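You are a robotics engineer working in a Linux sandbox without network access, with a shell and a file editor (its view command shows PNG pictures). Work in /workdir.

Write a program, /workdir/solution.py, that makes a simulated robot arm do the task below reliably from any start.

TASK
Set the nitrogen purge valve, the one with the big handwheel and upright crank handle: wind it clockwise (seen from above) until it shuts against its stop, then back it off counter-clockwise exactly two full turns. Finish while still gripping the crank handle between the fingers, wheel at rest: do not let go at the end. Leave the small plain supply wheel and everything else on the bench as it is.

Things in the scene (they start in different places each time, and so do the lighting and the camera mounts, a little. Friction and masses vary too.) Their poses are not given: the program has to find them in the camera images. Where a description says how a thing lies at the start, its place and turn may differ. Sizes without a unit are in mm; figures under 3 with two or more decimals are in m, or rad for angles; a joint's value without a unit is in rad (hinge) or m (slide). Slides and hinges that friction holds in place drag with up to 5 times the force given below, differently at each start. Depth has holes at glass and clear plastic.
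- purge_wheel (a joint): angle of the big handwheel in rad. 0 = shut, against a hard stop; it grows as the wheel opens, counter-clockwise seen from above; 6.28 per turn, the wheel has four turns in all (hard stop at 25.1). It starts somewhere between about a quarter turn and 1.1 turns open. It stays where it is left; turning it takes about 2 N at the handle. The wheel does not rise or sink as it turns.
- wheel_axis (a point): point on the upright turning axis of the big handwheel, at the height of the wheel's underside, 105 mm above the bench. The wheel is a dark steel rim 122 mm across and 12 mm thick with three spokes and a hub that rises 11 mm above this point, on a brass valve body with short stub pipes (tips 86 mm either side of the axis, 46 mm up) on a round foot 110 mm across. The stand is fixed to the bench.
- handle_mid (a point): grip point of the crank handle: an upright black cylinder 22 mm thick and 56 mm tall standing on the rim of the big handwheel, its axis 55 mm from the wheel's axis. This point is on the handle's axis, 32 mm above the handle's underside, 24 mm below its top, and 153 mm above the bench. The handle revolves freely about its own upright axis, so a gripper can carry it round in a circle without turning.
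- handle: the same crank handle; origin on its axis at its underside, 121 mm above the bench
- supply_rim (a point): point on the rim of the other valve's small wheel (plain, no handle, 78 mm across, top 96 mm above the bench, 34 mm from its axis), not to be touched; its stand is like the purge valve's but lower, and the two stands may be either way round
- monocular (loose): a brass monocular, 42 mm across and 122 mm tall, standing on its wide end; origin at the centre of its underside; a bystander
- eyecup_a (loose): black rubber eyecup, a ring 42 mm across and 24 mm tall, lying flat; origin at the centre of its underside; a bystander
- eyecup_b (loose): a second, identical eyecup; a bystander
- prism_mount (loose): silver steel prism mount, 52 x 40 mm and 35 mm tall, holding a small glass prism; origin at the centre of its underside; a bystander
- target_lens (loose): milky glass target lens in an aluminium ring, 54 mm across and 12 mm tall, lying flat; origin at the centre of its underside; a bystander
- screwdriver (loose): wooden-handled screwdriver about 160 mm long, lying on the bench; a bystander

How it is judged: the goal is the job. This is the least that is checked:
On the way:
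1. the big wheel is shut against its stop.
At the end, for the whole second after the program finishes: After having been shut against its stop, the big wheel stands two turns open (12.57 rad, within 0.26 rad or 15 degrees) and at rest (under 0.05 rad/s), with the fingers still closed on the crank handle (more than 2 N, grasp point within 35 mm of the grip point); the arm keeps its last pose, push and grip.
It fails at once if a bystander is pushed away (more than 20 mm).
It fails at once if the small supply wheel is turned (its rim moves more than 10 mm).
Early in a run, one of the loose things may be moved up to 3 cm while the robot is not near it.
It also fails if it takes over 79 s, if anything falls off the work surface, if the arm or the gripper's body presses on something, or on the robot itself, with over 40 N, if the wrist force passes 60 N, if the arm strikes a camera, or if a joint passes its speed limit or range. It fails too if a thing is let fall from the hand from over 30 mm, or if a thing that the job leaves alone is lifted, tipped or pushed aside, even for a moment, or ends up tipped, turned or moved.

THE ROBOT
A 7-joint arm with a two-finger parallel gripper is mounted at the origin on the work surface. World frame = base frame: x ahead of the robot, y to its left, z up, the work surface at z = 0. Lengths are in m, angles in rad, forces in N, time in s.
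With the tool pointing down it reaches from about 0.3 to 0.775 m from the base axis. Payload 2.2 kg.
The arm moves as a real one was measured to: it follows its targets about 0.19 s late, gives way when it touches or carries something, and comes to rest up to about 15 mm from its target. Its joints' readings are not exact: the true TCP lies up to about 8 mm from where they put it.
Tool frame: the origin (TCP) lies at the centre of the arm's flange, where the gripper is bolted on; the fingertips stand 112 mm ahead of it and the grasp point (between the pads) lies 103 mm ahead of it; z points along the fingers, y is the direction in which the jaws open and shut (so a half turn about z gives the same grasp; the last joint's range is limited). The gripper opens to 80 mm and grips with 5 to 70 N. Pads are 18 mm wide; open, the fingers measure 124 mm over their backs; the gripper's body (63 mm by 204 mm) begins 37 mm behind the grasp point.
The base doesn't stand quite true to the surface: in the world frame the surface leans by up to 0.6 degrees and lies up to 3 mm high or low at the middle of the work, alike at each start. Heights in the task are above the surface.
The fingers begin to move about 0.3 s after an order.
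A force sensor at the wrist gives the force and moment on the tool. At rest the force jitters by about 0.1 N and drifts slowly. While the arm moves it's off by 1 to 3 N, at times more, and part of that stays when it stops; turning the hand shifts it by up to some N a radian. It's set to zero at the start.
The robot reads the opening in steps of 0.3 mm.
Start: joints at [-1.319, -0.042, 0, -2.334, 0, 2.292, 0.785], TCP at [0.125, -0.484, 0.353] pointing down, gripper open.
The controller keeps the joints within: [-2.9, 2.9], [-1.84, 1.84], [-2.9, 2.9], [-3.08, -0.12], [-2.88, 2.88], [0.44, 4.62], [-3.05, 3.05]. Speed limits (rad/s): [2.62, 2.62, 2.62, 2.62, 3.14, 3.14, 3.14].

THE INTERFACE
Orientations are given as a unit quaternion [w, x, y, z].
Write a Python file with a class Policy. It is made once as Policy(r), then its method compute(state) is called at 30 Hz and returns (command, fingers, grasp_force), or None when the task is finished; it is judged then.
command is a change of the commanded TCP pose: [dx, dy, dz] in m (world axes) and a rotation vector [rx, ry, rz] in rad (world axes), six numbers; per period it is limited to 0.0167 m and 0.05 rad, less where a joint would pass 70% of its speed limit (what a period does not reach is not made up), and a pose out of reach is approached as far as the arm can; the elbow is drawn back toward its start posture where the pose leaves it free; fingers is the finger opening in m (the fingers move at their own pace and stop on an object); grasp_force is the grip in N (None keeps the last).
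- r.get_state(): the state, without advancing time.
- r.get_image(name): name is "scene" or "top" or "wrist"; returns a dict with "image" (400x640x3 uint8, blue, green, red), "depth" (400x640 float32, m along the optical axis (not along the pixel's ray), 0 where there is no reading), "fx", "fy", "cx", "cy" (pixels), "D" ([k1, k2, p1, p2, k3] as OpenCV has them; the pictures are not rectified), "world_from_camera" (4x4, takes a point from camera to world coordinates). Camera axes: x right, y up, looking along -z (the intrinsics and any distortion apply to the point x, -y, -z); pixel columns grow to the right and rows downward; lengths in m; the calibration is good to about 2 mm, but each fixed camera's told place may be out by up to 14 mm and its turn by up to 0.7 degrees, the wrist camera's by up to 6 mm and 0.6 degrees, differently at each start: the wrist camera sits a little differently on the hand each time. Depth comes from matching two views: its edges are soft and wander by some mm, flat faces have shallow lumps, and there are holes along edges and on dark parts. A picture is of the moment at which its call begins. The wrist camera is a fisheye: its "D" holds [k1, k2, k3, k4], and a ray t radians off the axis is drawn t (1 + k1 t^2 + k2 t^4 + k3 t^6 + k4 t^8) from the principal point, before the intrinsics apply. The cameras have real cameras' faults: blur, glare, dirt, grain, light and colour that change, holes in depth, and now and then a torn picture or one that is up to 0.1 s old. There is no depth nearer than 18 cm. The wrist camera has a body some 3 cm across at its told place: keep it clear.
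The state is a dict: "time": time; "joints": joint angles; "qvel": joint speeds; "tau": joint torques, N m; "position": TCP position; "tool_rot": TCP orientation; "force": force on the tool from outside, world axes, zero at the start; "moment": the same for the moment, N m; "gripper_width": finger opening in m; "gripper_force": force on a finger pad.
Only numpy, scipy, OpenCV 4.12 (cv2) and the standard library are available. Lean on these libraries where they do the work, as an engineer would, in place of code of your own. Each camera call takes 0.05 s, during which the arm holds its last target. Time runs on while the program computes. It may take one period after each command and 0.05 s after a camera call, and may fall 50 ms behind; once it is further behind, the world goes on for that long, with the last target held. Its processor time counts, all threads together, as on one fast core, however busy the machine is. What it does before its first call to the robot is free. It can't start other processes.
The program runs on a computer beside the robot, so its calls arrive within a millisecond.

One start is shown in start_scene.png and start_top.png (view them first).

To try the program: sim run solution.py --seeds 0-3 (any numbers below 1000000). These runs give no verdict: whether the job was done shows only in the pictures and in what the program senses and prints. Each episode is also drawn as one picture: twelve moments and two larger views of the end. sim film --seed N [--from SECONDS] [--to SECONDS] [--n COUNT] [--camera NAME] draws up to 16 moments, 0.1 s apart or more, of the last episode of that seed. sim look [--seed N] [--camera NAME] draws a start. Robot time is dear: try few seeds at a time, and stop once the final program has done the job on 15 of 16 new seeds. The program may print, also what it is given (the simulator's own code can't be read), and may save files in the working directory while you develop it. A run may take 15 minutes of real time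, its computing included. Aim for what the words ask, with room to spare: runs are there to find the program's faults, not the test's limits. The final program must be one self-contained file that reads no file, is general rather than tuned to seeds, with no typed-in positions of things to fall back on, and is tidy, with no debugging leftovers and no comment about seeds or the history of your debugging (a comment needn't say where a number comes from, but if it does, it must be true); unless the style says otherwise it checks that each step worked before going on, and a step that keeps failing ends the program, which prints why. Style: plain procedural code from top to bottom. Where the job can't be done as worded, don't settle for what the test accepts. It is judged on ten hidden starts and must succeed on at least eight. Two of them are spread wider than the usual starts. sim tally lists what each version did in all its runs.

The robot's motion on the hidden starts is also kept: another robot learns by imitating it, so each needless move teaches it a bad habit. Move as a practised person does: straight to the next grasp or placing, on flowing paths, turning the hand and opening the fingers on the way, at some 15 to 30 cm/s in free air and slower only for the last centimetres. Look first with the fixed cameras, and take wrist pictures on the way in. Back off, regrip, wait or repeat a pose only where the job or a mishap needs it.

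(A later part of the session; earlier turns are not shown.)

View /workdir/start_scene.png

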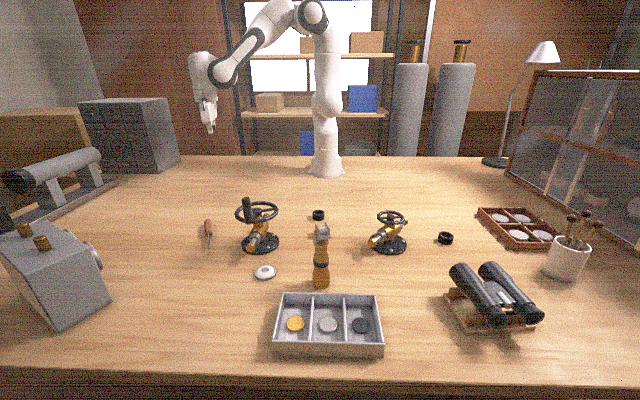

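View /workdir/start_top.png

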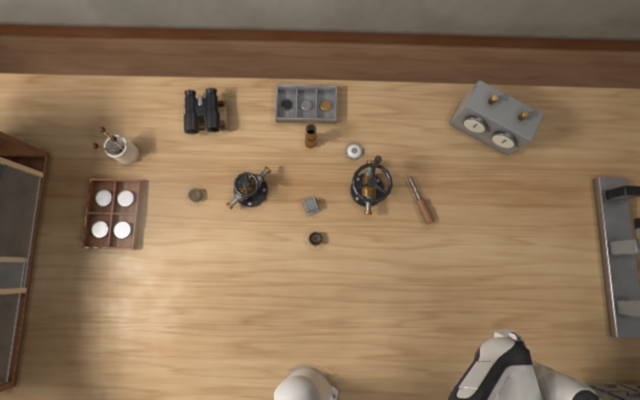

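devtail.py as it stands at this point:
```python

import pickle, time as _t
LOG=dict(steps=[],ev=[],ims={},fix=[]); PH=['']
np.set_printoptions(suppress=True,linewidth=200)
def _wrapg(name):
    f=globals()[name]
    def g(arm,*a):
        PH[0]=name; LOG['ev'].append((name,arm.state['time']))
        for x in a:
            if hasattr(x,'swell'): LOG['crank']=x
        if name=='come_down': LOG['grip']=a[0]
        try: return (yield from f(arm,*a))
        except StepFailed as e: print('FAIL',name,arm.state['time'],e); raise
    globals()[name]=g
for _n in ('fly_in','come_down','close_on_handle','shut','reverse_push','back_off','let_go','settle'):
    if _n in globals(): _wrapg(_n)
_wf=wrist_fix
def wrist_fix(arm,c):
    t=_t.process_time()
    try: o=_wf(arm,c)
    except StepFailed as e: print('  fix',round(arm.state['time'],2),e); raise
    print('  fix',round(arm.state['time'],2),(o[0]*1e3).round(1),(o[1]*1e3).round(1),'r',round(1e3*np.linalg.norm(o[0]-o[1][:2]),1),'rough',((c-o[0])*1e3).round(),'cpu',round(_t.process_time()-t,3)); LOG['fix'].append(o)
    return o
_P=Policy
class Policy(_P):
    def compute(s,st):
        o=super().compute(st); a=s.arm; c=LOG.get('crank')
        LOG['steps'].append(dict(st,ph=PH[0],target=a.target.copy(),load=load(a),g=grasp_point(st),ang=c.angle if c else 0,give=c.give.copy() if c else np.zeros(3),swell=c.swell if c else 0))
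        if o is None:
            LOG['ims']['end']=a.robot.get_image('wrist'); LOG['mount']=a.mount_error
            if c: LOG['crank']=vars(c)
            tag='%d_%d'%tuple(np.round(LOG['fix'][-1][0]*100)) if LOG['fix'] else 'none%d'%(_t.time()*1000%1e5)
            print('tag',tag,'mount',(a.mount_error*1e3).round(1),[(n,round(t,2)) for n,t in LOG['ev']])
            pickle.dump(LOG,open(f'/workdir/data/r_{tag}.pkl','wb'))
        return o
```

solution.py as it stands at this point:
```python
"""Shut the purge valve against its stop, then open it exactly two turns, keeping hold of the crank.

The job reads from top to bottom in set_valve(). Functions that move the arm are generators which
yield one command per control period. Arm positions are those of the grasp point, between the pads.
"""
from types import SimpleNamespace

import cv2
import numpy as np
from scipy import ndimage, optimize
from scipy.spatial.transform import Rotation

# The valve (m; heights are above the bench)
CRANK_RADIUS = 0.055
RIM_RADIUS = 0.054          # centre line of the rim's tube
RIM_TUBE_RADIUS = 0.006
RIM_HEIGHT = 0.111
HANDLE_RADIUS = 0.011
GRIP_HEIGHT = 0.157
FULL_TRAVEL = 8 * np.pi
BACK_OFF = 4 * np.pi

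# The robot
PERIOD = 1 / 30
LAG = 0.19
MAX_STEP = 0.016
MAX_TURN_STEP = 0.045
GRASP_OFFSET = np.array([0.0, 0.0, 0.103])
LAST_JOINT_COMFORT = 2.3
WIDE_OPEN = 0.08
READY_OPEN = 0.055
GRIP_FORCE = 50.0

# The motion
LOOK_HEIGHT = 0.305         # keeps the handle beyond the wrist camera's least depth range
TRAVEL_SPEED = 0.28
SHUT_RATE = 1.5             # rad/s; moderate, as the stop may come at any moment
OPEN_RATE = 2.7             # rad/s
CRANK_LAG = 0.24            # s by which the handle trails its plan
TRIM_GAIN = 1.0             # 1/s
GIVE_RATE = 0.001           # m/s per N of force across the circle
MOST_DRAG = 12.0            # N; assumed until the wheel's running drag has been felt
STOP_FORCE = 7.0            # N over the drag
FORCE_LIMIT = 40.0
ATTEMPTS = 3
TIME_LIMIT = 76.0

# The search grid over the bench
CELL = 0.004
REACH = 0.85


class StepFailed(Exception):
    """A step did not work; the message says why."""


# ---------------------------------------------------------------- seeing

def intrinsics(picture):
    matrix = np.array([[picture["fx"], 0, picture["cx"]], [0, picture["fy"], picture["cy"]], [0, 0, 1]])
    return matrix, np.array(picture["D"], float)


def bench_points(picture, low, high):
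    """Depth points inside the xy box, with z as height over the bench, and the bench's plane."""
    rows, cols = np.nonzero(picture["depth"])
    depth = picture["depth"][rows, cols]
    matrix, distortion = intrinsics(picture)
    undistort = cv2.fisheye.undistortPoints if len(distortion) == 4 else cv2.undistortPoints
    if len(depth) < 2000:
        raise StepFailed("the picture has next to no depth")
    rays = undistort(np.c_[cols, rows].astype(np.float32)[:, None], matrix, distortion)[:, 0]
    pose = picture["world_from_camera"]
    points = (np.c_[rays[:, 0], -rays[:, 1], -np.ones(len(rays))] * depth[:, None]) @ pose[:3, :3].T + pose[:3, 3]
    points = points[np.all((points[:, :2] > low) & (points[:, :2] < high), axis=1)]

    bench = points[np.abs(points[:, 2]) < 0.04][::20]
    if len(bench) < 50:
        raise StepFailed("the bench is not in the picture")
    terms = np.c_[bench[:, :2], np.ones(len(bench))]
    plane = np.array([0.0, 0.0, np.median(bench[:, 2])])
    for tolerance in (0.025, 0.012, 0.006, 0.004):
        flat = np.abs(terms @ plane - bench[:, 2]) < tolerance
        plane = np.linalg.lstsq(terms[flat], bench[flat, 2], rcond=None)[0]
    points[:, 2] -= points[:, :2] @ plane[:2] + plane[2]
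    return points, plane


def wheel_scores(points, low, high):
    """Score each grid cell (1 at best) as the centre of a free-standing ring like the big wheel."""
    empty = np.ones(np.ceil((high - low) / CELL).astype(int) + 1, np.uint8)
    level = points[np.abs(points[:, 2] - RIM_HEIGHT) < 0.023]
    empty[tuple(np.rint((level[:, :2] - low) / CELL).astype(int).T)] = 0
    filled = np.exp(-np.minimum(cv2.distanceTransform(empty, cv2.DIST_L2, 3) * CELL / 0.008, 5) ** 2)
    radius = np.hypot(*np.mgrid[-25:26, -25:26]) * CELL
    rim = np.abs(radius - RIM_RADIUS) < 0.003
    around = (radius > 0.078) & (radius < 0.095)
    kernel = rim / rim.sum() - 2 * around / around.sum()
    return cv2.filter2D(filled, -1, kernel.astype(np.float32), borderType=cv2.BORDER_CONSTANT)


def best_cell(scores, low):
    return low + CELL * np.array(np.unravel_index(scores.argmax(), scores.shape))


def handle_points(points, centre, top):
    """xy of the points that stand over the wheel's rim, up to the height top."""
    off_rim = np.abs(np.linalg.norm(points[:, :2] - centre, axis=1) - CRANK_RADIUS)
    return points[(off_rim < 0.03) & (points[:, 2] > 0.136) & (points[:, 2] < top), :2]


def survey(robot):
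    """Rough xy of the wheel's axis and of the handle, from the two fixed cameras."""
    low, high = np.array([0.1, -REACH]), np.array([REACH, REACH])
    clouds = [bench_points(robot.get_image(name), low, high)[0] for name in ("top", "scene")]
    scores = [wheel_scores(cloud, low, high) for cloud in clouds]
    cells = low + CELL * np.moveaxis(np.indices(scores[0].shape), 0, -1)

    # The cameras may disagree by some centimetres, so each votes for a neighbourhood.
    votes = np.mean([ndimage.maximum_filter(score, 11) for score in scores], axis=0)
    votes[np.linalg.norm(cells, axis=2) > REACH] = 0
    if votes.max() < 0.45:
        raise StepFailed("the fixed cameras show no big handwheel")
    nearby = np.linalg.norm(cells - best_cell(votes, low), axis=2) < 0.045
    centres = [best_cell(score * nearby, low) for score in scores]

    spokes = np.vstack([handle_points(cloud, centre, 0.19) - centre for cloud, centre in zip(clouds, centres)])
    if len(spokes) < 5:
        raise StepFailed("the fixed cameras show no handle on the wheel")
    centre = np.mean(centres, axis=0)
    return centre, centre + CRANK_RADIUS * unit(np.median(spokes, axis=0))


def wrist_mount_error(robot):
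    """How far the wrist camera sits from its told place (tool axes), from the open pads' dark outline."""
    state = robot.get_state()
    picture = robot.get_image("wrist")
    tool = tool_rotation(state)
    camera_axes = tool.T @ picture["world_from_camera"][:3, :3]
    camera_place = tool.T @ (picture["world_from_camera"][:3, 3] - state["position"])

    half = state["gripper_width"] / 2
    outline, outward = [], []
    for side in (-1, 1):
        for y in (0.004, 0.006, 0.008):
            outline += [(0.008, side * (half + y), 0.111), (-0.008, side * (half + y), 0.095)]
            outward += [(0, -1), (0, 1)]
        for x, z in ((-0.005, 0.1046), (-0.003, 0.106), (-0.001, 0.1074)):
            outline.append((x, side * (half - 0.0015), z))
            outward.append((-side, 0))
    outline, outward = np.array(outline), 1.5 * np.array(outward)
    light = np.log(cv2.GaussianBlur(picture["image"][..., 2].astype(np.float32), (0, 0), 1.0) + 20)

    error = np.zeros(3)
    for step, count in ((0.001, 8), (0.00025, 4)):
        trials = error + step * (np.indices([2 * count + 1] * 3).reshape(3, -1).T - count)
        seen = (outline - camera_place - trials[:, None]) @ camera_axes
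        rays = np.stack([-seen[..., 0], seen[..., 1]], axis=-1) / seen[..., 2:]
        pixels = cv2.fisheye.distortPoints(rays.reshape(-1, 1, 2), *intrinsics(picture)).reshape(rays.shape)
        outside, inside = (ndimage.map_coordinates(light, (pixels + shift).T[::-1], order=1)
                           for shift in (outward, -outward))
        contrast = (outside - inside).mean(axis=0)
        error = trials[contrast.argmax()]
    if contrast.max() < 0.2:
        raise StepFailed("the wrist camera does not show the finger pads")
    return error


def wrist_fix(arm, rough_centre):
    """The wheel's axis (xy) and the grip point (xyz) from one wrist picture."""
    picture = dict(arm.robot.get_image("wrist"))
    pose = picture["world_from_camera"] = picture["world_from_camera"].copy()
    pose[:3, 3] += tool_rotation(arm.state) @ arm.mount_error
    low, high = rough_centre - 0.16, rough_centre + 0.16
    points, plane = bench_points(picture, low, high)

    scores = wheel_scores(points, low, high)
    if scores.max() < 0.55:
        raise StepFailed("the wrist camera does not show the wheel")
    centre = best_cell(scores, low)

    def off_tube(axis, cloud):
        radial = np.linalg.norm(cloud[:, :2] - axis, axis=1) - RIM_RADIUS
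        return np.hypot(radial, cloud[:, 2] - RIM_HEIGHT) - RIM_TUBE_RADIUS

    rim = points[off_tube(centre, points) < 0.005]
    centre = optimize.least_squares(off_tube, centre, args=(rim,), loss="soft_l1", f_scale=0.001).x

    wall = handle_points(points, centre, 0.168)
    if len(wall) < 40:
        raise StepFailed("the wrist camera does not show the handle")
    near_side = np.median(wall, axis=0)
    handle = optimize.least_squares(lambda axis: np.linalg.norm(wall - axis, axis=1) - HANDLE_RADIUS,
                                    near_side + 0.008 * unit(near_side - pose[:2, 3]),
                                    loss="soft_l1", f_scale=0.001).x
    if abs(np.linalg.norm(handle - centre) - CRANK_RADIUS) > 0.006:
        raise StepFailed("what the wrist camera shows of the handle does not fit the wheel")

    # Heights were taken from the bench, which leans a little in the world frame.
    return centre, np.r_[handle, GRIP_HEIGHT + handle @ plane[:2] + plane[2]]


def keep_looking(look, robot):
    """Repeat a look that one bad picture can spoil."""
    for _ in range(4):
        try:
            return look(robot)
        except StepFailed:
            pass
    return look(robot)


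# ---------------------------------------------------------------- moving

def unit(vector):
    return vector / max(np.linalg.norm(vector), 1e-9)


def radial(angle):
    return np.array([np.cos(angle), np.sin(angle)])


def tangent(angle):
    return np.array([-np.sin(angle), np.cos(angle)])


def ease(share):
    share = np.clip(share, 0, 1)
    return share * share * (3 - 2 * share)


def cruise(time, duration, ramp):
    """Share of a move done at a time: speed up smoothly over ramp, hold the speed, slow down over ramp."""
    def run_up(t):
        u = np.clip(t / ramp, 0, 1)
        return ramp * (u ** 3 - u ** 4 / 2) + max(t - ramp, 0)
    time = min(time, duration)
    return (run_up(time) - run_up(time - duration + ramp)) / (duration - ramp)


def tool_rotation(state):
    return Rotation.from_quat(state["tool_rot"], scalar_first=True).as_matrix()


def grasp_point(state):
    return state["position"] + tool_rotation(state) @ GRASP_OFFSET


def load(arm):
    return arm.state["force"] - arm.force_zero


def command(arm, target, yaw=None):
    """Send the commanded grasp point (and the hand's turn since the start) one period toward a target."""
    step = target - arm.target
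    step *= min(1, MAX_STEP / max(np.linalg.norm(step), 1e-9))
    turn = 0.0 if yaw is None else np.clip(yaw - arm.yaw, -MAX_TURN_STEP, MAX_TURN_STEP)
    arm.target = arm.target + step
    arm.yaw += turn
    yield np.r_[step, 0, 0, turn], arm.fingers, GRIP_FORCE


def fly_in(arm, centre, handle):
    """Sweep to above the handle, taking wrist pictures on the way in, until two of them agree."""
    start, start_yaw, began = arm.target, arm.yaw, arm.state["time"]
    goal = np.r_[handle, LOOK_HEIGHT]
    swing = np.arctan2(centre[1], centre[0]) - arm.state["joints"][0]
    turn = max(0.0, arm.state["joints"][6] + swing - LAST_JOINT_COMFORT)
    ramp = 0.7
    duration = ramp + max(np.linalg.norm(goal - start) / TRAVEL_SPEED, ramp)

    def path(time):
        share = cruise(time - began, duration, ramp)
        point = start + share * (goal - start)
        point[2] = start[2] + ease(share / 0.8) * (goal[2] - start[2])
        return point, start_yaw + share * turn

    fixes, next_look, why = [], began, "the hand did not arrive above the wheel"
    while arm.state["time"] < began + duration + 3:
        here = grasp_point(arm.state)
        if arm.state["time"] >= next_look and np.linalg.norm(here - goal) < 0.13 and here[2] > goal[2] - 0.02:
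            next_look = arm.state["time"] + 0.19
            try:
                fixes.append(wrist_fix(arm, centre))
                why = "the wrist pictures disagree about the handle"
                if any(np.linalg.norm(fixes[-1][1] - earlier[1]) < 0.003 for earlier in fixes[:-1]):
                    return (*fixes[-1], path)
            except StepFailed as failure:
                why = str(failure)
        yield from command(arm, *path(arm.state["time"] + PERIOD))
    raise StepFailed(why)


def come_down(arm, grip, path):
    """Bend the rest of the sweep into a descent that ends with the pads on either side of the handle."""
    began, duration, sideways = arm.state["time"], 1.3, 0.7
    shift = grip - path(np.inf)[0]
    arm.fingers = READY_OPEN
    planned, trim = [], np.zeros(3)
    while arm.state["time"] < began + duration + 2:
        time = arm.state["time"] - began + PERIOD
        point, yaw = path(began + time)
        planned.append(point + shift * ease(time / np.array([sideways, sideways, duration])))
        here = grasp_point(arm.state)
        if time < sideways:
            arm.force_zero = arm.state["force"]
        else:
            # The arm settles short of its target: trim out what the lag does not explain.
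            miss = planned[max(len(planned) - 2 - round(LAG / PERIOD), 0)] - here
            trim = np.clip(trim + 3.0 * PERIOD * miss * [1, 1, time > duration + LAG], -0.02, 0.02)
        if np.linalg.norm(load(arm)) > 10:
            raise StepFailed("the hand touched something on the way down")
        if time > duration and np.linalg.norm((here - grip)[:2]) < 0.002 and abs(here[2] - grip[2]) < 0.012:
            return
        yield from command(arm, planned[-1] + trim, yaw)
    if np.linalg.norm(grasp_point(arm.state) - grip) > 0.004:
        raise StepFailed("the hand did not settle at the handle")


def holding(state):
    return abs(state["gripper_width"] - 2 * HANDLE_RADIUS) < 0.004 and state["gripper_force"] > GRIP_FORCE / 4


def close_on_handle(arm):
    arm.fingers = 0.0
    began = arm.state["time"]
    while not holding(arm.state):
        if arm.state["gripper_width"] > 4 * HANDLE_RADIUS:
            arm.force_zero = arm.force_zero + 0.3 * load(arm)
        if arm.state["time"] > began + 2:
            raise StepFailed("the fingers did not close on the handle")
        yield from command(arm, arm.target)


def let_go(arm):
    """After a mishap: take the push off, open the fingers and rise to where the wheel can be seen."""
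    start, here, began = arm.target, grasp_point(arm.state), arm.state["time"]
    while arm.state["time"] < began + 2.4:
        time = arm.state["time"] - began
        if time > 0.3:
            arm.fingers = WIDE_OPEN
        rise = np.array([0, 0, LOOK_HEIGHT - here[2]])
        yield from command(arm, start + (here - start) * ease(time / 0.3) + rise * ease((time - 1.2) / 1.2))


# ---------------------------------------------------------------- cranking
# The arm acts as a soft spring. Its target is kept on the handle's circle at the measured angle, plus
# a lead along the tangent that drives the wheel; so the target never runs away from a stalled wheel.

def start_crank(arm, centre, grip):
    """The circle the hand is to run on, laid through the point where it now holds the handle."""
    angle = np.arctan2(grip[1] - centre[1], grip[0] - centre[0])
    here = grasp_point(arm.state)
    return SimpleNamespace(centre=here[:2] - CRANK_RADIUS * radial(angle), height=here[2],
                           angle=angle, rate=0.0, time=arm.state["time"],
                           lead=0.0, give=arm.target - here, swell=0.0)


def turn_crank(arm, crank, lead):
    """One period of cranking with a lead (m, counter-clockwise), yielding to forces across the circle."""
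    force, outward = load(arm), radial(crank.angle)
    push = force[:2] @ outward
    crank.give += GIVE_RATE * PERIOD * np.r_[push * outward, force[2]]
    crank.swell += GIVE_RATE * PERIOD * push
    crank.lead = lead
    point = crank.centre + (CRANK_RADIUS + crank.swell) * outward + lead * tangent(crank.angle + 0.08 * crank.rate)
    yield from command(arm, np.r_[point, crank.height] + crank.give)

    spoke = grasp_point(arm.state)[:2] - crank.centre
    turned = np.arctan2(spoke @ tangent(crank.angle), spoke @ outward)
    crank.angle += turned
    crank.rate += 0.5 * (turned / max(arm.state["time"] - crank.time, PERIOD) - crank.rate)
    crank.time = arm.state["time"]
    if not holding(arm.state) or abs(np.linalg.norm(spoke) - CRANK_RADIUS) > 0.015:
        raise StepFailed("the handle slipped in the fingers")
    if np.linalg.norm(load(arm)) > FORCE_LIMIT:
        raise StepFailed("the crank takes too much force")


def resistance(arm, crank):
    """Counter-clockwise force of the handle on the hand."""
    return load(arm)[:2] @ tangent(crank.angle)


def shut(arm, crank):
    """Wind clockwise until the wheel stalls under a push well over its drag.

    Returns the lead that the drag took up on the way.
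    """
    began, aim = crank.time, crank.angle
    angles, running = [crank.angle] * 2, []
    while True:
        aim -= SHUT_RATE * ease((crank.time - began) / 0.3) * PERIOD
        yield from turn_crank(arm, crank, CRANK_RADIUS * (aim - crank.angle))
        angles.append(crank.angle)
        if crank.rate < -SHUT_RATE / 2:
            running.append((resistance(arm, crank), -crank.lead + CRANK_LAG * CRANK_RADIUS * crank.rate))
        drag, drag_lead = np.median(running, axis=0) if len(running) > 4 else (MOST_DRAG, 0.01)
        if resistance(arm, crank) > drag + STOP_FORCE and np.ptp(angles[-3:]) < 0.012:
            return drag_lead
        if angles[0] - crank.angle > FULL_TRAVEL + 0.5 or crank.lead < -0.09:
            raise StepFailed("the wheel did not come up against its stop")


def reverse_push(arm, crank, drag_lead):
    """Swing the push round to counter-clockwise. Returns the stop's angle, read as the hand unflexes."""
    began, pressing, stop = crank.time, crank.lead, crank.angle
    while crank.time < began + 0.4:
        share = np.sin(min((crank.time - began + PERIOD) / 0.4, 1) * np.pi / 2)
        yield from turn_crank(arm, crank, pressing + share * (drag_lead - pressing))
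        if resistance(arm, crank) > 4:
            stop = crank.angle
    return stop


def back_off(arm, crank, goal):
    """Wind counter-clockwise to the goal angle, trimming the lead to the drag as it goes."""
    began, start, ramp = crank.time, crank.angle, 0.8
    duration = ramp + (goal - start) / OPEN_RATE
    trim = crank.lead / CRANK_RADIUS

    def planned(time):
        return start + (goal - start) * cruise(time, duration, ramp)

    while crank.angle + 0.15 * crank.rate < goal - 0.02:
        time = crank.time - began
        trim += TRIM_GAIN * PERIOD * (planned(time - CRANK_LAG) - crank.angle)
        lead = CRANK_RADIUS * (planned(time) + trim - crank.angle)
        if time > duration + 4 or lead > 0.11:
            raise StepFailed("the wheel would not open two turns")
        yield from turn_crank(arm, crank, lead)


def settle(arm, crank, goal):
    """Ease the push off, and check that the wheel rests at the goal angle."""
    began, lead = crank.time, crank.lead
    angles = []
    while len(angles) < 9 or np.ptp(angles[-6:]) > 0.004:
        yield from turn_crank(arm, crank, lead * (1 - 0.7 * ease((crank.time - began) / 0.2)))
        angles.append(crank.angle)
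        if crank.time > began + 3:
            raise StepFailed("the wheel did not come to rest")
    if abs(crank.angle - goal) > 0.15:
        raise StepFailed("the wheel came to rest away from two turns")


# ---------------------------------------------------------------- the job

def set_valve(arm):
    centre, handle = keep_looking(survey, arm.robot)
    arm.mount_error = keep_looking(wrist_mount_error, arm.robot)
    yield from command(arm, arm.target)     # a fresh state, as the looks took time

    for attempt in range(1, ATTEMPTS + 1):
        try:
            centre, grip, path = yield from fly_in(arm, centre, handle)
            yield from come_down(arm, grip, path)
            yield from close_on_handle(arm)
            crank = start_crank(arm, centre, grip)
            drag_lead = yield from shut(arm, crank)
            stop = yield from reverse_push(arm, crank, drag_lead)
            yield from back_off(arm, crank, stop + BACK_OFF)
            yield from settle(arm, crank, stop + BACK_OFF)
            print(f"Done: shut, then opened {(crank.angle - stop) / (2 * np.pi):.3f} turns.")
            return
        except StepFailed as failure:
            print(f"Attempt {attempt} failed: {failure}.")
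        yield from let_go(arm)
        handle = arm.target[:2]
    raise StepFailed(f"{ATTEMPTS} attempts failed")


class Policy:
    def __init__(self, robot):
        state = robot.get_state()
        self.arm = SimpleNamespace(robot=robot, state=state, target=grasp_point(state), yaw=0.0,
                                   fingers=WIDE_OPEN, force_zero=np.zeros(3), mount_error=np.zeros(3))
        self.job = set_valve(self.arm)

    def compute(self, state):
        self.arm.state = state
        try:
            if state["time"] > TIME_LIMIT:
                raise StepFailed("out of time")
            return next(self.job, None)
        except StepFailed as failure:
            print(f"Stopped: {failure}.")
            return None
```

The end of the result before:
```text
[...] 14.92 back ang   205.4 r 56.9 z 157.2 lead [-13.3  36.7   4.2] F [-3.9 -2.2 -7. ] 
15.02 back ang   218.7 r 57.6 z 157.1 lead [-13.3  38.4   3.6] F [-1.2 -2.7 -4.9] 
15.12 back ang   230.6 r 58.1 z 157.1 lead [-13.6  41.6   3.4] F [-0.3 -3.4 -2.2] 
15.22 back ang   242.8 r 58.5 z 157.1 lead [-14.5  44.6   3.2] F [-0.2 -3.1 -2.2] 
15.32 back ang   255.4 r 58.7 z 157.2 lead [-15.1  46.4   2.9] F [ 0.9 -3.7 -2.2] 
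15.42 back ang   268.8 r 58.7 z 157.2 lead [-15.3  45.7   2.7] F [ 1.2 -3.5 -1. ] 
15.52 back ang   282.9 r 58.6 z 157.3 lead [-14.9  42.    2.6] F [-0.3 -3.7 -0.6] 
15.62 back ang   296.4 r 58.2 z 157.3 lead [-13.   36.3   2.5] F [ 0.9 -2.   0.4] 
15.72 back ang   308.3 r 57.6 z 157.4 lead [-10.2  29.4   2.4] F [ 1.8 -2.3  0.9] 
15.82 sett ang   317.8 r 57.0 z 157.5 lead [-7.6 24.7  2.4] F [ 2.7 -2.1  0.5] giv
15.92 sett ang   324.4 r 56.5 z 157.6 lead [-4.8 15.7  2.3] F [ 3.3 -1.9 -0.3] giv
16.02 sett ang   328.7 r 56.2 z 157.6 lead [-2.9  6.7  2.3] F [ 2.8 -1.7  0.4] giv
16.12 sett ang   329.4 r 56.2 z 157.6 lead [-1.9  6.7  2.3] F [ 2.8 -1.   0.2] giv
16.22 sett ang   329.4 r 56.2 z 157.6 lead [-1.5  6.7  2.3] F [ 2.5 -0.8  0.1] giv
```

```bash
cd /workdir; python3 - <<'E'
s=open('devtail.py').read()
s=s.replace("""        o=super().compute(st); a=s.arm; c=LOG.get('crank')
""","""        a=s.arm; c=LOG.get('crank')
        if 'post' in LOG:
            LOG['post'].append(grasp_point(st)); a.state=st; o=s.hold if len(LOG['post'])<31 else None
            if o is not None: return o
            p=np.array(LOG['post']); print('post: moved mm %.2f, peak rad/s %.3f'%(np.linalg.norm(p[-1]-p[0])*1e3,np.linalg.norm(p[3:,:2]-p[:-3,:2],axis=1).max()*10/.055),'grip',st['gripper_force'],'q7 %.2f'%st['joints'][6])
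        else:
            o=super().compute(st); c=LOG.get('crank')
            if o is None: LOG['post']=[grasp_point(st)]; s.hold=(np.zeros(6),a.fingers,None); return s.hold
""")
open('devtail.py','w').write(s)
E
rm data/r_*; cat solution.py devtail.py > dev.py; sim run dev.py --seeds 3-7 | grep -v drawn; python3 mom.py
```

View /workdir/pics/w.png

```text
seed 3: ran (14.93 s)
  peaks (forces smoothed over 0.04 s; joint_speed as a share of its limit): {'wrist_N': 16.4, 'joint_speed': 0.28}
  printed:
      fix 2.32 [ 617.  -203.7] [ 574.8 -167.5  156.4] r 55.6 rough [-3.  2.] cpu 0.026
      fix 2.53 [ 618.5 -204.4] [ 575.9 -168.2  157. ] r 55.8 rough [-4.  2.] cpu 0.028
    Done: shut, then opened 1.991 turns.
    post: moved mm 0.01, peak rad/s 0.001 grip 49.820402971236035 q7 1.83
    tag 62_-20 mount [ 1.5 -0.2  3. ] [('fly_in', 0.18), ('come_down', 2.53), ('close_on_handle', 3.82), ('shut', 4.52), ('reverse_push', 6.62), ('back_off', 7.02), ('settle', 12.18)]
seed 4: ran (17.07 s)
  peaks (forces smoothed over 0.04 s; joint_speed as a share of its limit): {'wrist_N': 21.6, 'joint_speed': 0.25}
  printed:
      fix 2.75 [628.   63.9] [575.8  42.6 156.6] r 56.4 rough [-14.  10.] cpu 0.024
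      fix 2.97 [628.6  64.4] [576.8  42.3 157.4] r 56.3 rough [-15.  10.] cpu 0.021
    Done: shut, then opened 1.995 turns.
    post: moved mm 0.00, peak rad/s 0.001 grip 49.84787694644183 q7 2.12
    tag 63_6 mount [ 1.   0.  -3.3] [('fly_in', 0.18), ('come_down', 2.97), ('close_on_handle', 4.25), ('shut', 4.95), ('reverse_push', 8.65), ('back_off', 9.05), ('settle', 14.32)]
seed 5: ran (18.27 s)
  peaks (forces smoothed over 0.04 s; joint_speed as a share of its limit): {'wrist_N': 13.6, 'joint_speed': 0.21}
  printed:
      fix 2.35 [ 493.5 -124.6] [540.7 -96.3 153.1] r 55.0 rough [0. 7.] cpu 0.024
      fix 2.57 [ 492.7 -124.9] [540.8 -96.2 154.4] r 56.0 rough [1. 7.] cpu 0.026
    Done: shut, then opened 2.008 turns.
    post: moved mm 0.01, peak rad/s 0.001 grip 49.803498999785916 q7 1.87
    tag 49_-12 mount [-1.8 -1.2 -2.5] [('fly_in', 0.18), ('come_down', 2.57), ('close_on_handle', 3.85), ('shut', 4.55), ('reverse_push', 9.82), ('back_off', 10.25), ('settle', 15.45)]
seed 6: ran (16.67 s)
  peaks (forces smoothed over 0.04 s; joint_speed as a share of its limit): {'wrist_N': 19.28, 'joint_speed': 0.38}
  printed:
      fix 3.72 [674.2 237.7] [660.9 291.4 160.3] r 55.3 rough [-10.  10.] cpu 0.028
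      fix 3.93 [673.7 237.6] [661.5 290.9 160.4] r 54.6 rough [-10.  10.] cpu 0.027
    Done: shut, then opened 2.005 turns.
    post: moved mm 0.03, peak rad/s 0.005 grip 49.64342669583857 q7 2.23
    tag 67_24 mount [ 2.  -2.   4.8] [('fly_in', 0.18), ('come_down', 3.93), ('close_on_handle', 5.42), ('shut', 6.12), ('reverse_push', 8.25), ('back_off', 8.65), ('settle', 13.88)]
seed 7: ran (16.17 s)
  peaks (forces smoothed over 0.04 s; joint_speed as a share of its limit): {'wrist_N': 14.61, 'joint_speed': 0.22}
  printed:
      fix 2.18 [523.6 -68.1] [471.8 -87.1 159.6] r 55.2 rough [-8. 10.] cpu 0.028
      fix 2.4 [524.6 -68.1] [471.6 -86.3 160.6] r 56.0 rough [-9. 10.] cpu 0.028
    Done: shut, then opened 1.992 turns.
    post: moved mm 0.00, peak rad/s 0.001 grip 49.751180541934446 q7 1.92
    tag 52_-7 mount [2.5 1.8 1.5] [('fly_in', 0.18), ('come_down', 2.4), ('close_on_handle', 3.68), ('shut', 4.38), ('reverse_push', 7.75), ('back_off', 8.15), ('settle', 13.42)]
5 run
49_-12   xy [-9.3 -0.6] [-9.3 -0.8] [-9.3 -0.8] mount [-1.8 -1.2 -2.5] maxF 24.8 drag 4.2 shut 402 open 723.7 endrate 0.022 w 21.3
52_-7    xy [-7.3  0.1] [-7.3 -0. ] [-7.5  0.3] mount [2.5 1.8 1.5] maxF 19.9 drag 5.8 shut 237 open 717.9 endrate 0.073 w 21.3
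62_-20   xy [-9.7 -0.5] [-9.2 -0.7] [-10.1  -0.5] mount [ 1.5 -0.2  3. ] maxF 19.4 drag 8.3 shut 125 open 717.7 endrate 0.098 w 21.3
63_6     xy [-9.3  1.4] [-9.1  1.2] [-9.7  1.6] mount [ 1.   0.  -3.3] maxF 24.8 drag 6.6 shut 260 open 719.2 endrate 0.101 w 21.3
67_24    xy [-8.6  2.7] [-8.5  3.1] [-8.9  2.4] mount [ 2.  -2.   4.8] maxF 20.1 drag 5.1 shut 129 open 722.9 endrate 0.063 w 21.3
```

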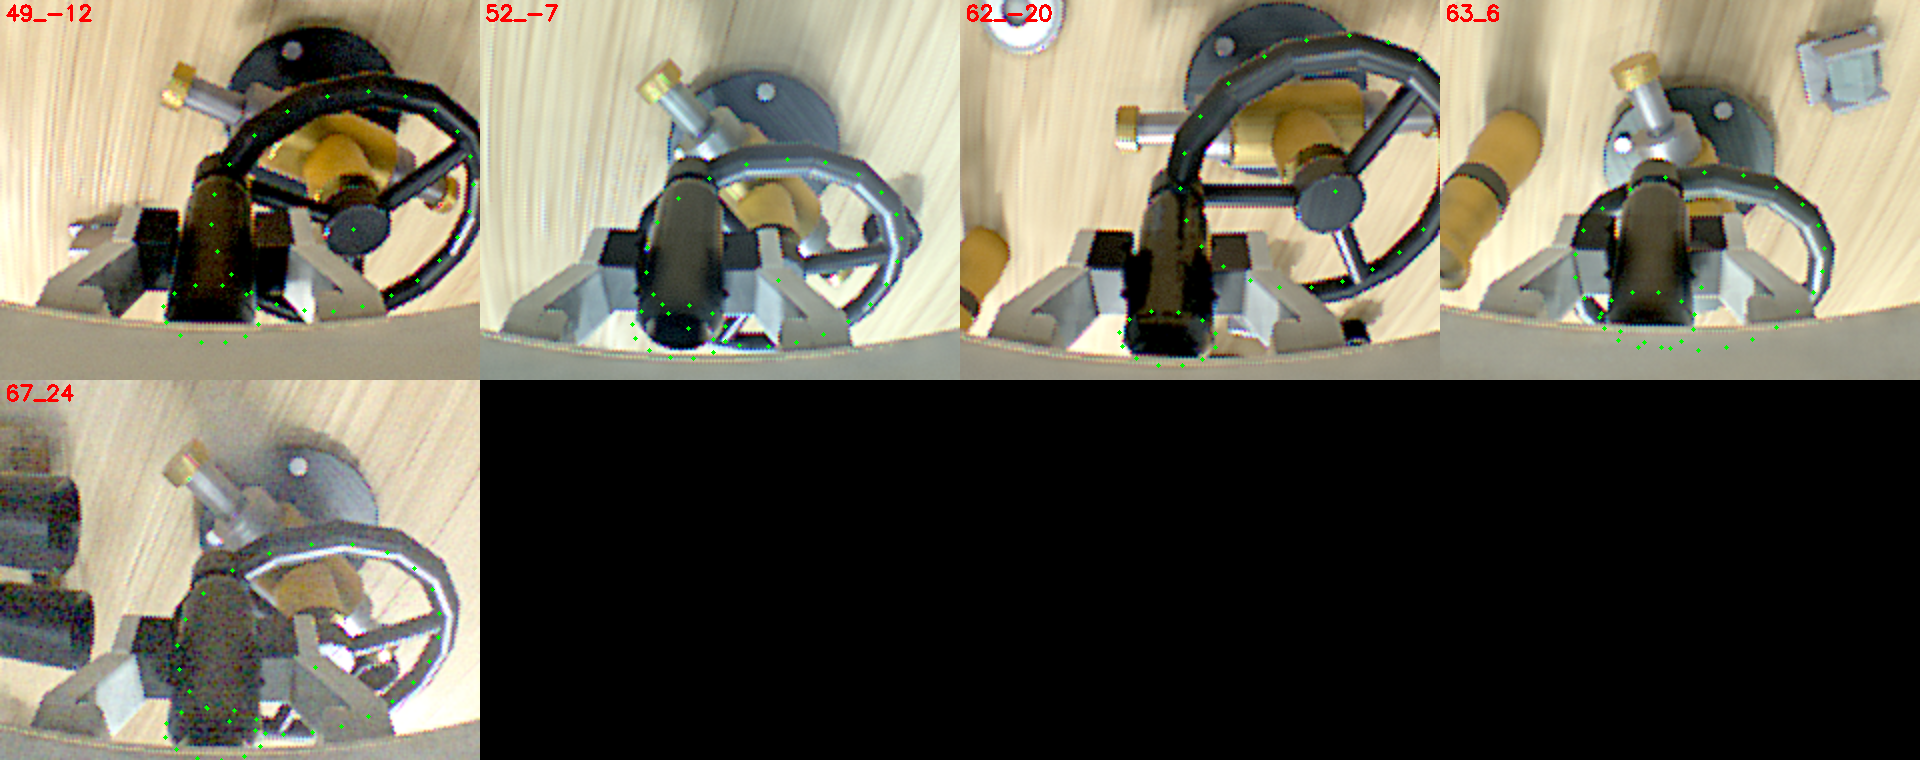

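```bash
cd /workdir; python3 - <<'E'
s=open('solution.py').read()
def rep(a,b):
    global s
    assert s.count(a)==1,a
    s=s.replace(a,b)
rep('''def wrist_mount_error(robot):
    """How far the wrist camera sits from its told place (tool axes), from the open pads' dark outline."""
''','''def fit_pads(robot):
    """The shift of the wrist camera (tool axes) that best explains the open pads' dark outline.

    Also returns the contrast across that outline.
    """
''')
rep('''    if contrast.max() < 0.2:
        raise StepFailed("the wrist camera does not show the finger pads")
    return error
''','''    return error, contrast.max()


def wrist_mount_error(robot):
    """How far the wrist camera sits from its told place; three pictures outvote a bad one."""
    errors = [error for error, contrast in (fit_pads(robot) for _ in range(3)) if contrast > 0.2]
    if not errors:
        print("The wrist camera does not show the pads; going by its told place.")
        return np.zeros(3)
    return np.median(errors, axis=0)
''')
rep('''def keep_looking(look, robot):
    """Repeat a look that one bad picture can spoil."""
    for _ in range(4):
        try:
            return look(robot)
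        except StepFailed:
            pass
    return look(robot)


''','')
rep('''def fit_pads(''','''def find_valve(robot):
    """Survey the bench, again if a bad picture spoils it."""
    for _ in range(4):
        try:
            return survey(robot)
        except StepFailed as failure:
            print(f"Looking again: {failure}.")
    return survey(robot)


def fit_pads(''')
rep("keep_looking(survey, arm.robot)","find_valve(arm.robot)")
rep("keep_looking(wrist_mount_error, arm.robot)","wrist_mount_error(arm.robot)")
rep('''    rim = points[off_tube(centre, points) < 0.005]
''','''    rim = points[off_tube(centre, points) < 0.005]
    if len(rim) < 100:
        raise StepFailed("the wrist camera shows too little of the rim")
''')
rep('''    point = crank.centre + (CRANK_RADIUS + crank.swell) * outward + lead * tangent(crank.angle + 0.08 * crank.rate)
''','''    ahead = tangent(crank.angle + LOOK_AHEAD * crank.rate)
    point = crank.centre + (CRANK_RADIUS + crank.swell) * outward + lead * ahead
''')
rep("TRIM_GAIN = 1.0 ","LOOK_AHEAD = 0.08           # s; the lead points along the tangent this much later\nTRIM_GAIN = 1.0 ")
rep('''    """The circle the hand is to run on, laid through the point where it now holds the handle."""
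''','''    """The circle the hand is to run on, laid through the point where it now holds the handle.

    give and swell shift and widen the target's circle to relieve forces that do not turn the wheel.
    """
''')
rep('''    """Sweep to above the handle, taking wrist pictures on the way in, until two of them agree."""
''','''    """Sweep to above the handle, taking wrist pictures on the way in, until two of them agree.

    Returns the wheel's axis, the grip point and the unfinished sweep as a function of time.
    """
''')
rep('''    while crank.angle + 0.15 * crank.rate < goal - 0.02:
''','''    # The hand coasts on a little after the drive ends.
    while crank.angle + 0.15 * crank.rate < goal - 0.02:
''')
rep("OPEN_RATE = 2.7             # rad/s","OPEN_RATE = 2.7             # rad/s")
open('solution.py','w').write(s)
E
sed -n 1,60p solution.py; sim run solution.py --seeds 100-107 | grep -v -e drawn -e printed
```

```text
"""Shut the purge valve against its stop, then open it exactly two turns, keeping hold of the crank.

The job reads from top to bottom in set_valve(). Functions that move the arm are generators which
yield one command per control period. Arm positions are those of the grasp point, between the pads.
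"""
from types import SimpleNamespace

import cv2
import numpy as np
from scipy import ndimage, optimize
from scipy.spatial.transform import Rotation

# The valve (m; heights are above the bench)
CRANK_RADIUS = 0.055
RIM_RADIUS = 0.054          # centre line of the rim's tube
RIM_TUBE_RADIUS = 0.006
RIM_HEIGHT = 0.111
HANDLE_RADIUS = 0.011
GRIP_HEIGHT = 0.157
FULL_TRAVEL = 8 * np.pi
BACK_OFF = 4 * np.pi

# The robot
PERIOD = 1 / 30
LAG = 0.19
MAX_STEP = 0.016
MAX_TURN_STEP = 0.045
GRASP_OFFSET = np.array([0.0, 0.0, 0.103])
LAST_JOINT_COMFORT = 2.3
WIDE_OPEN = 0.08
READY_OPEN = 0.055
GRIP_FORCE = 50.0

# The motion
LOOK_HEIGHT = 0.305         # keeps the handle beyond the wrist camera's least depth range
TRAVEL_SPEED = 0.28
SHUT_RATE = 1.5             # rad/s; moderate, as the stop may come at any moment
OPEN_RATE = 2.7             # rad/s
CRANK_LAG = 0.24            # s by which the handle trails its plan
LOOK_AHEAD = 0.08           # s; the lead points along the tangent this much later
TRIM_GAIN = 1.0             # 1/s
GIVE_RATE = 0.001           # m/s per N of force across the circle
MOST_DRAG = 12.0            # N; assumed until the wheel's running drag has been felt
STOP_FORCE = 7.0            # N over the drag
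FORCE_LIMIT = 40.0
ATTEMPTS = 3
TIME_LIMIT = 76.0

# The search grid over the bench
CELL = 0.004
REACH = 0.85


class StepFailed(Exception):
    """A step did not work; the message says why."""


# ---------------------------------------------------------------- seeing

def intrinsics(picture):
seed 100: ran (15.55 s)
  peaks (forces smoothed over 0.04 s; joint_speed as a share of its limit): {'wrist_N': 23.09, 'joint_speed': 0.36}
    Done: shut, then opened 2.002 turns.
seed 101: ran (14.25 s)
  peaks (forces smoothed over 0.04 s; joint_speed as a share of its limit): {'wrist_N': 14.81, 'joint_speed': 0.25}
    Done: shut, then opened 1.999 turns.
seed 102: ran (15.12 s)
  peaks (forces smoothed over 0.04 s; joint_speed as a share of its limit): {'wrist_N': 17.27, 'joint_speed': 0.24}
    Done: shut, then opened 1.995 turns.
seed 103: ran (14.78 s)
  peaks (forces smoothed over 0.04 s; joint_speed as a share of its limit): {'wrist_N': 15.66, 'joint_speed': 0.24}
    Done: shut, then opened 1.995 turns.
seed 104: ran (17.55 s)
  peaks (forces smoothed over 0.04 s; joint_speed as a share of its limit): {'wrist_N': 16.7, 'joint_speed': 0.26}
    Done: shut, then opened 1.996 turns.
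seed 105: ran (15.15 s)
  peaks (forces smoothed over 0.04 s; joint_speed as a share of its limit): {'wrist_N': 11.41, 'joint_speed': 0.25}
    Done: shut, then opened 2.004 turns.
seed 106: ran (14.08 s)
  peaks (forces smoothed over 0.04 s; joint_speed as a share of its limit): {'wrist_N': 16.57, 'joint_speed': 0.26}
    Done: shut, then opened 1.996 turns.
seed 107: ran (17.45 s)
  peaks (forces smoothed over 0.04 s; joint_speed as a share of its limit): {'wrist_N': 12.96, 'joint_speed': 0.29}
    Done: shut, then opened 2.003 turns.
8 run
```

```bash
cd /workdir; sim run solution.py --seeds 108-115 | grep -v -e printed; sim tally; python3 - <<'E'
import cv2,glob,numpy as np,os
t=[]
for s in range(100,116):
    f=max(glob.glob(f'pics/film_*_{s}.png'),key=os.path.getmtime); a=cv2.imread(f)
    w=a[675+170:675+370,170:430].astype(float); w=np.clip((w/np.percentile(w,90))**.7*230,0,255).astype(np.uint8)
    w=cv2.resize(w,None,fx=1.7,fy=1.7); cv2.putText(w,str(s),(5,22),0,.8,(0,0,255),2); t.append(w)
cv2.imwrite('pics/ends.png',np.vstack([np.hstack(t[i:i+4]) for i in range(0,16,4)]))
E
```

View /workdir/pics/ends.png

```text
seed 108: ran (16.35 s)
  peaks (forces smoothed over 0.04 s; joint_speed as a share of its limit): {'wrist_N': 14.77, 'joint_speed': 0.23}
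    Done: shut, then opened 2.000 turns.
seed 109: ran (17.18 s)
  peaks (forces smoothed over 0.04 s; joint_speed as a share of its limit): {'wrist_N': 13.3, 'joint_speed': 0.25}
    Done: shut, then opened 2.003 turns.
seed 110: ran (14.55 s)
  peaks (forces smoothed over 0.04 s; joint_speed as a share of its limit): {'wrist_N': 15.1, 'joint_speed': 0.21}
    Done: shut, then opened 1.994 turns.
seed 111: ran (14.88 s)
  peaks (forces smoothed over 0.04 s; joint_speed as a share of its limit): {'wrist_N': 15.89, 'joint_speed': 0.26}
    Done: shut, then opened 2.002 turns.
seed 112: ran (17.45 s)
  peaks (forces smoothed over 0.04 s; joint_speed as a share of its limit): {'wrist_N': 19.3, 'joint_speed': 0.34}
    Done: shut, then opened 2.002 turns.
seed 113: ran (17.02 s)
  peaks (forces smoothed over 0.04 s; joint_speed as a share of its limit): {'wrist_N': 13.59, 'joint_speed': 0.23}
    Done: shut, then opened 2.000 turns.
seed 114: ran (13.92 s)
  peaks (forces smoothed over 0.04 s; joint_speed as a share of its limit): {'wrist_N': 15.39, 'joint_speed': 0.23}
    Done: shut, then opened 2.004 turns.
seed 115: ran (14.52 s)
  peaks (forces smoothed over 0.04 s; joint_speed as a share of its limit): {'wrist_N': 16.47, 'joint_speed': 0.22}
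    Done: shut, then opened 1.993 turns.
seed 108 drawn, picture: /workdir/pics/film_48_108.png
seed 109 drawn, picture: /workdir/pics/film_48_109.png
seed 110 drawn, picture: /workdir/pics/film_48_110.png
seed 111 drawn, picture: /workdir/pics/film_48_111.png
seed 112 drawn, picture: /workdir/pics/film_48_112.png
seed 113 drawn, picture: /workdir/pics/film_48_113.png
seed 114 drawn, picture: /workdir/pics/film_48_114.png
seed 115 drawn, picture: /workdir/pics/film_48_115.png
8 run
version 1, grab.py: 8 runs, on seeds 0-7; peak wrist force 0 N, highest fall 0 mm, largest shift of a thing to be left alone 0 mm
version 2, t1.py: 4 runs, on seeds 0-3; peak wrist force 2 N, highest fall 0 mm, largest shift of a thing to be left alone 0 mm
version 3, dev.py: 2 runs, on seeds 0-1; peak wrist force 24 N, highest fall 0 mm, largest shift of a thing to be left alone 0 mm
version 4, t2.py: 6 runs, on seeds 0-5; peak wrist force 1 N, highest fall 0 mm, largest shift of a thing to be left alone 0 mm
version 5, dev.py: 4 runs, on seeds 0-3; peak wrist force 34 N, highest fall 0 mm, largest shift of a thing to be left alone 0 mm
version 6, dev.py: 3 runs, on seeds 0-2; peak wrist force 20 N, highest fall 0 mm, largest shift of a thing to be left alone 0 mm
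version 7, dev.py: 5 runs, on seeds 3-7; peak wrist force 22 N, highest fall 0 mm, largest shift of a thing to be left alone 0 mm
version 8, solution.py as it stands: 16 runs, on seeds 100-115; peak wrist force 23 N, highest fall 0 mm, largest shift of a thing to be left alone 0 mm
```

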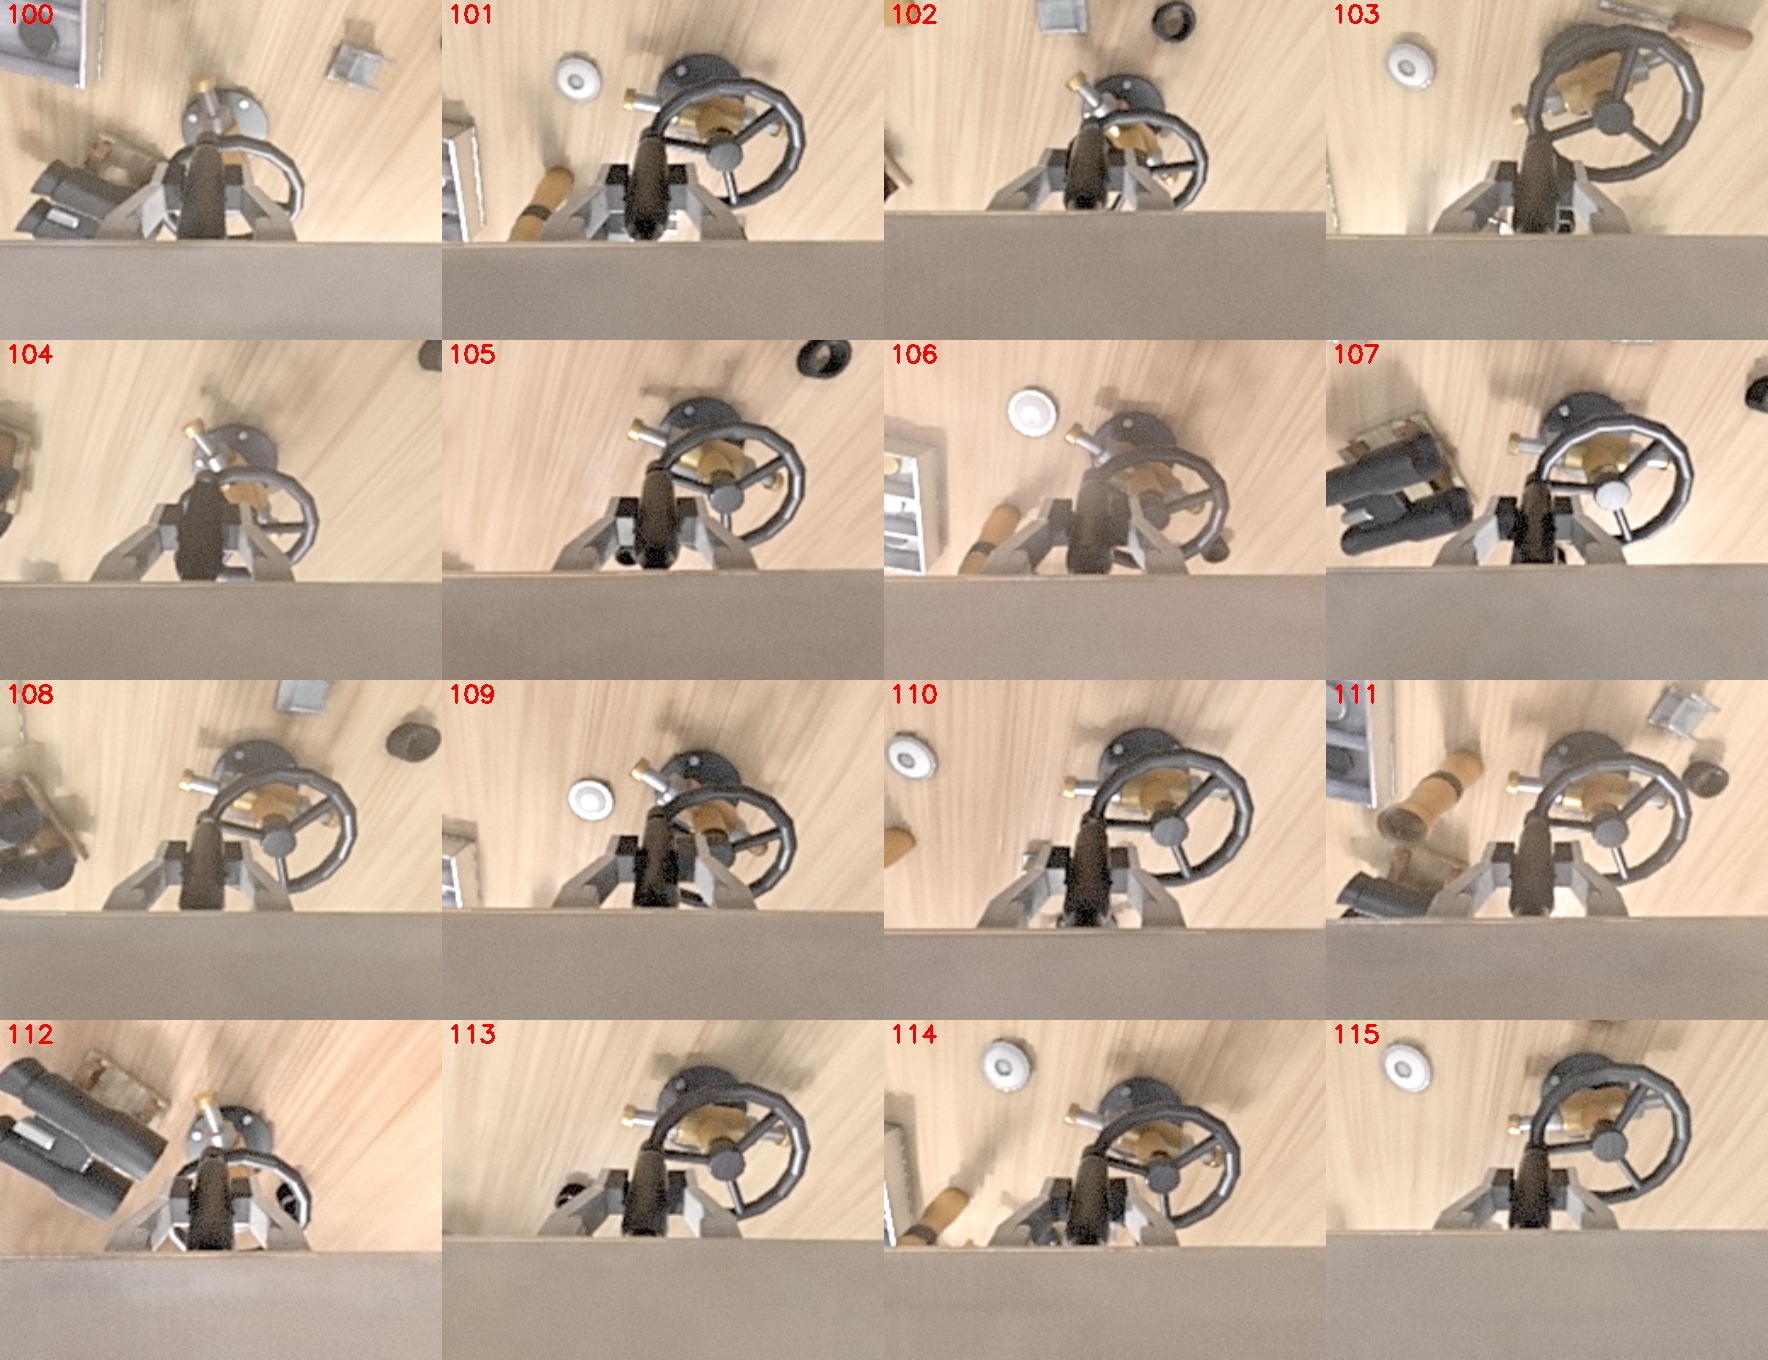

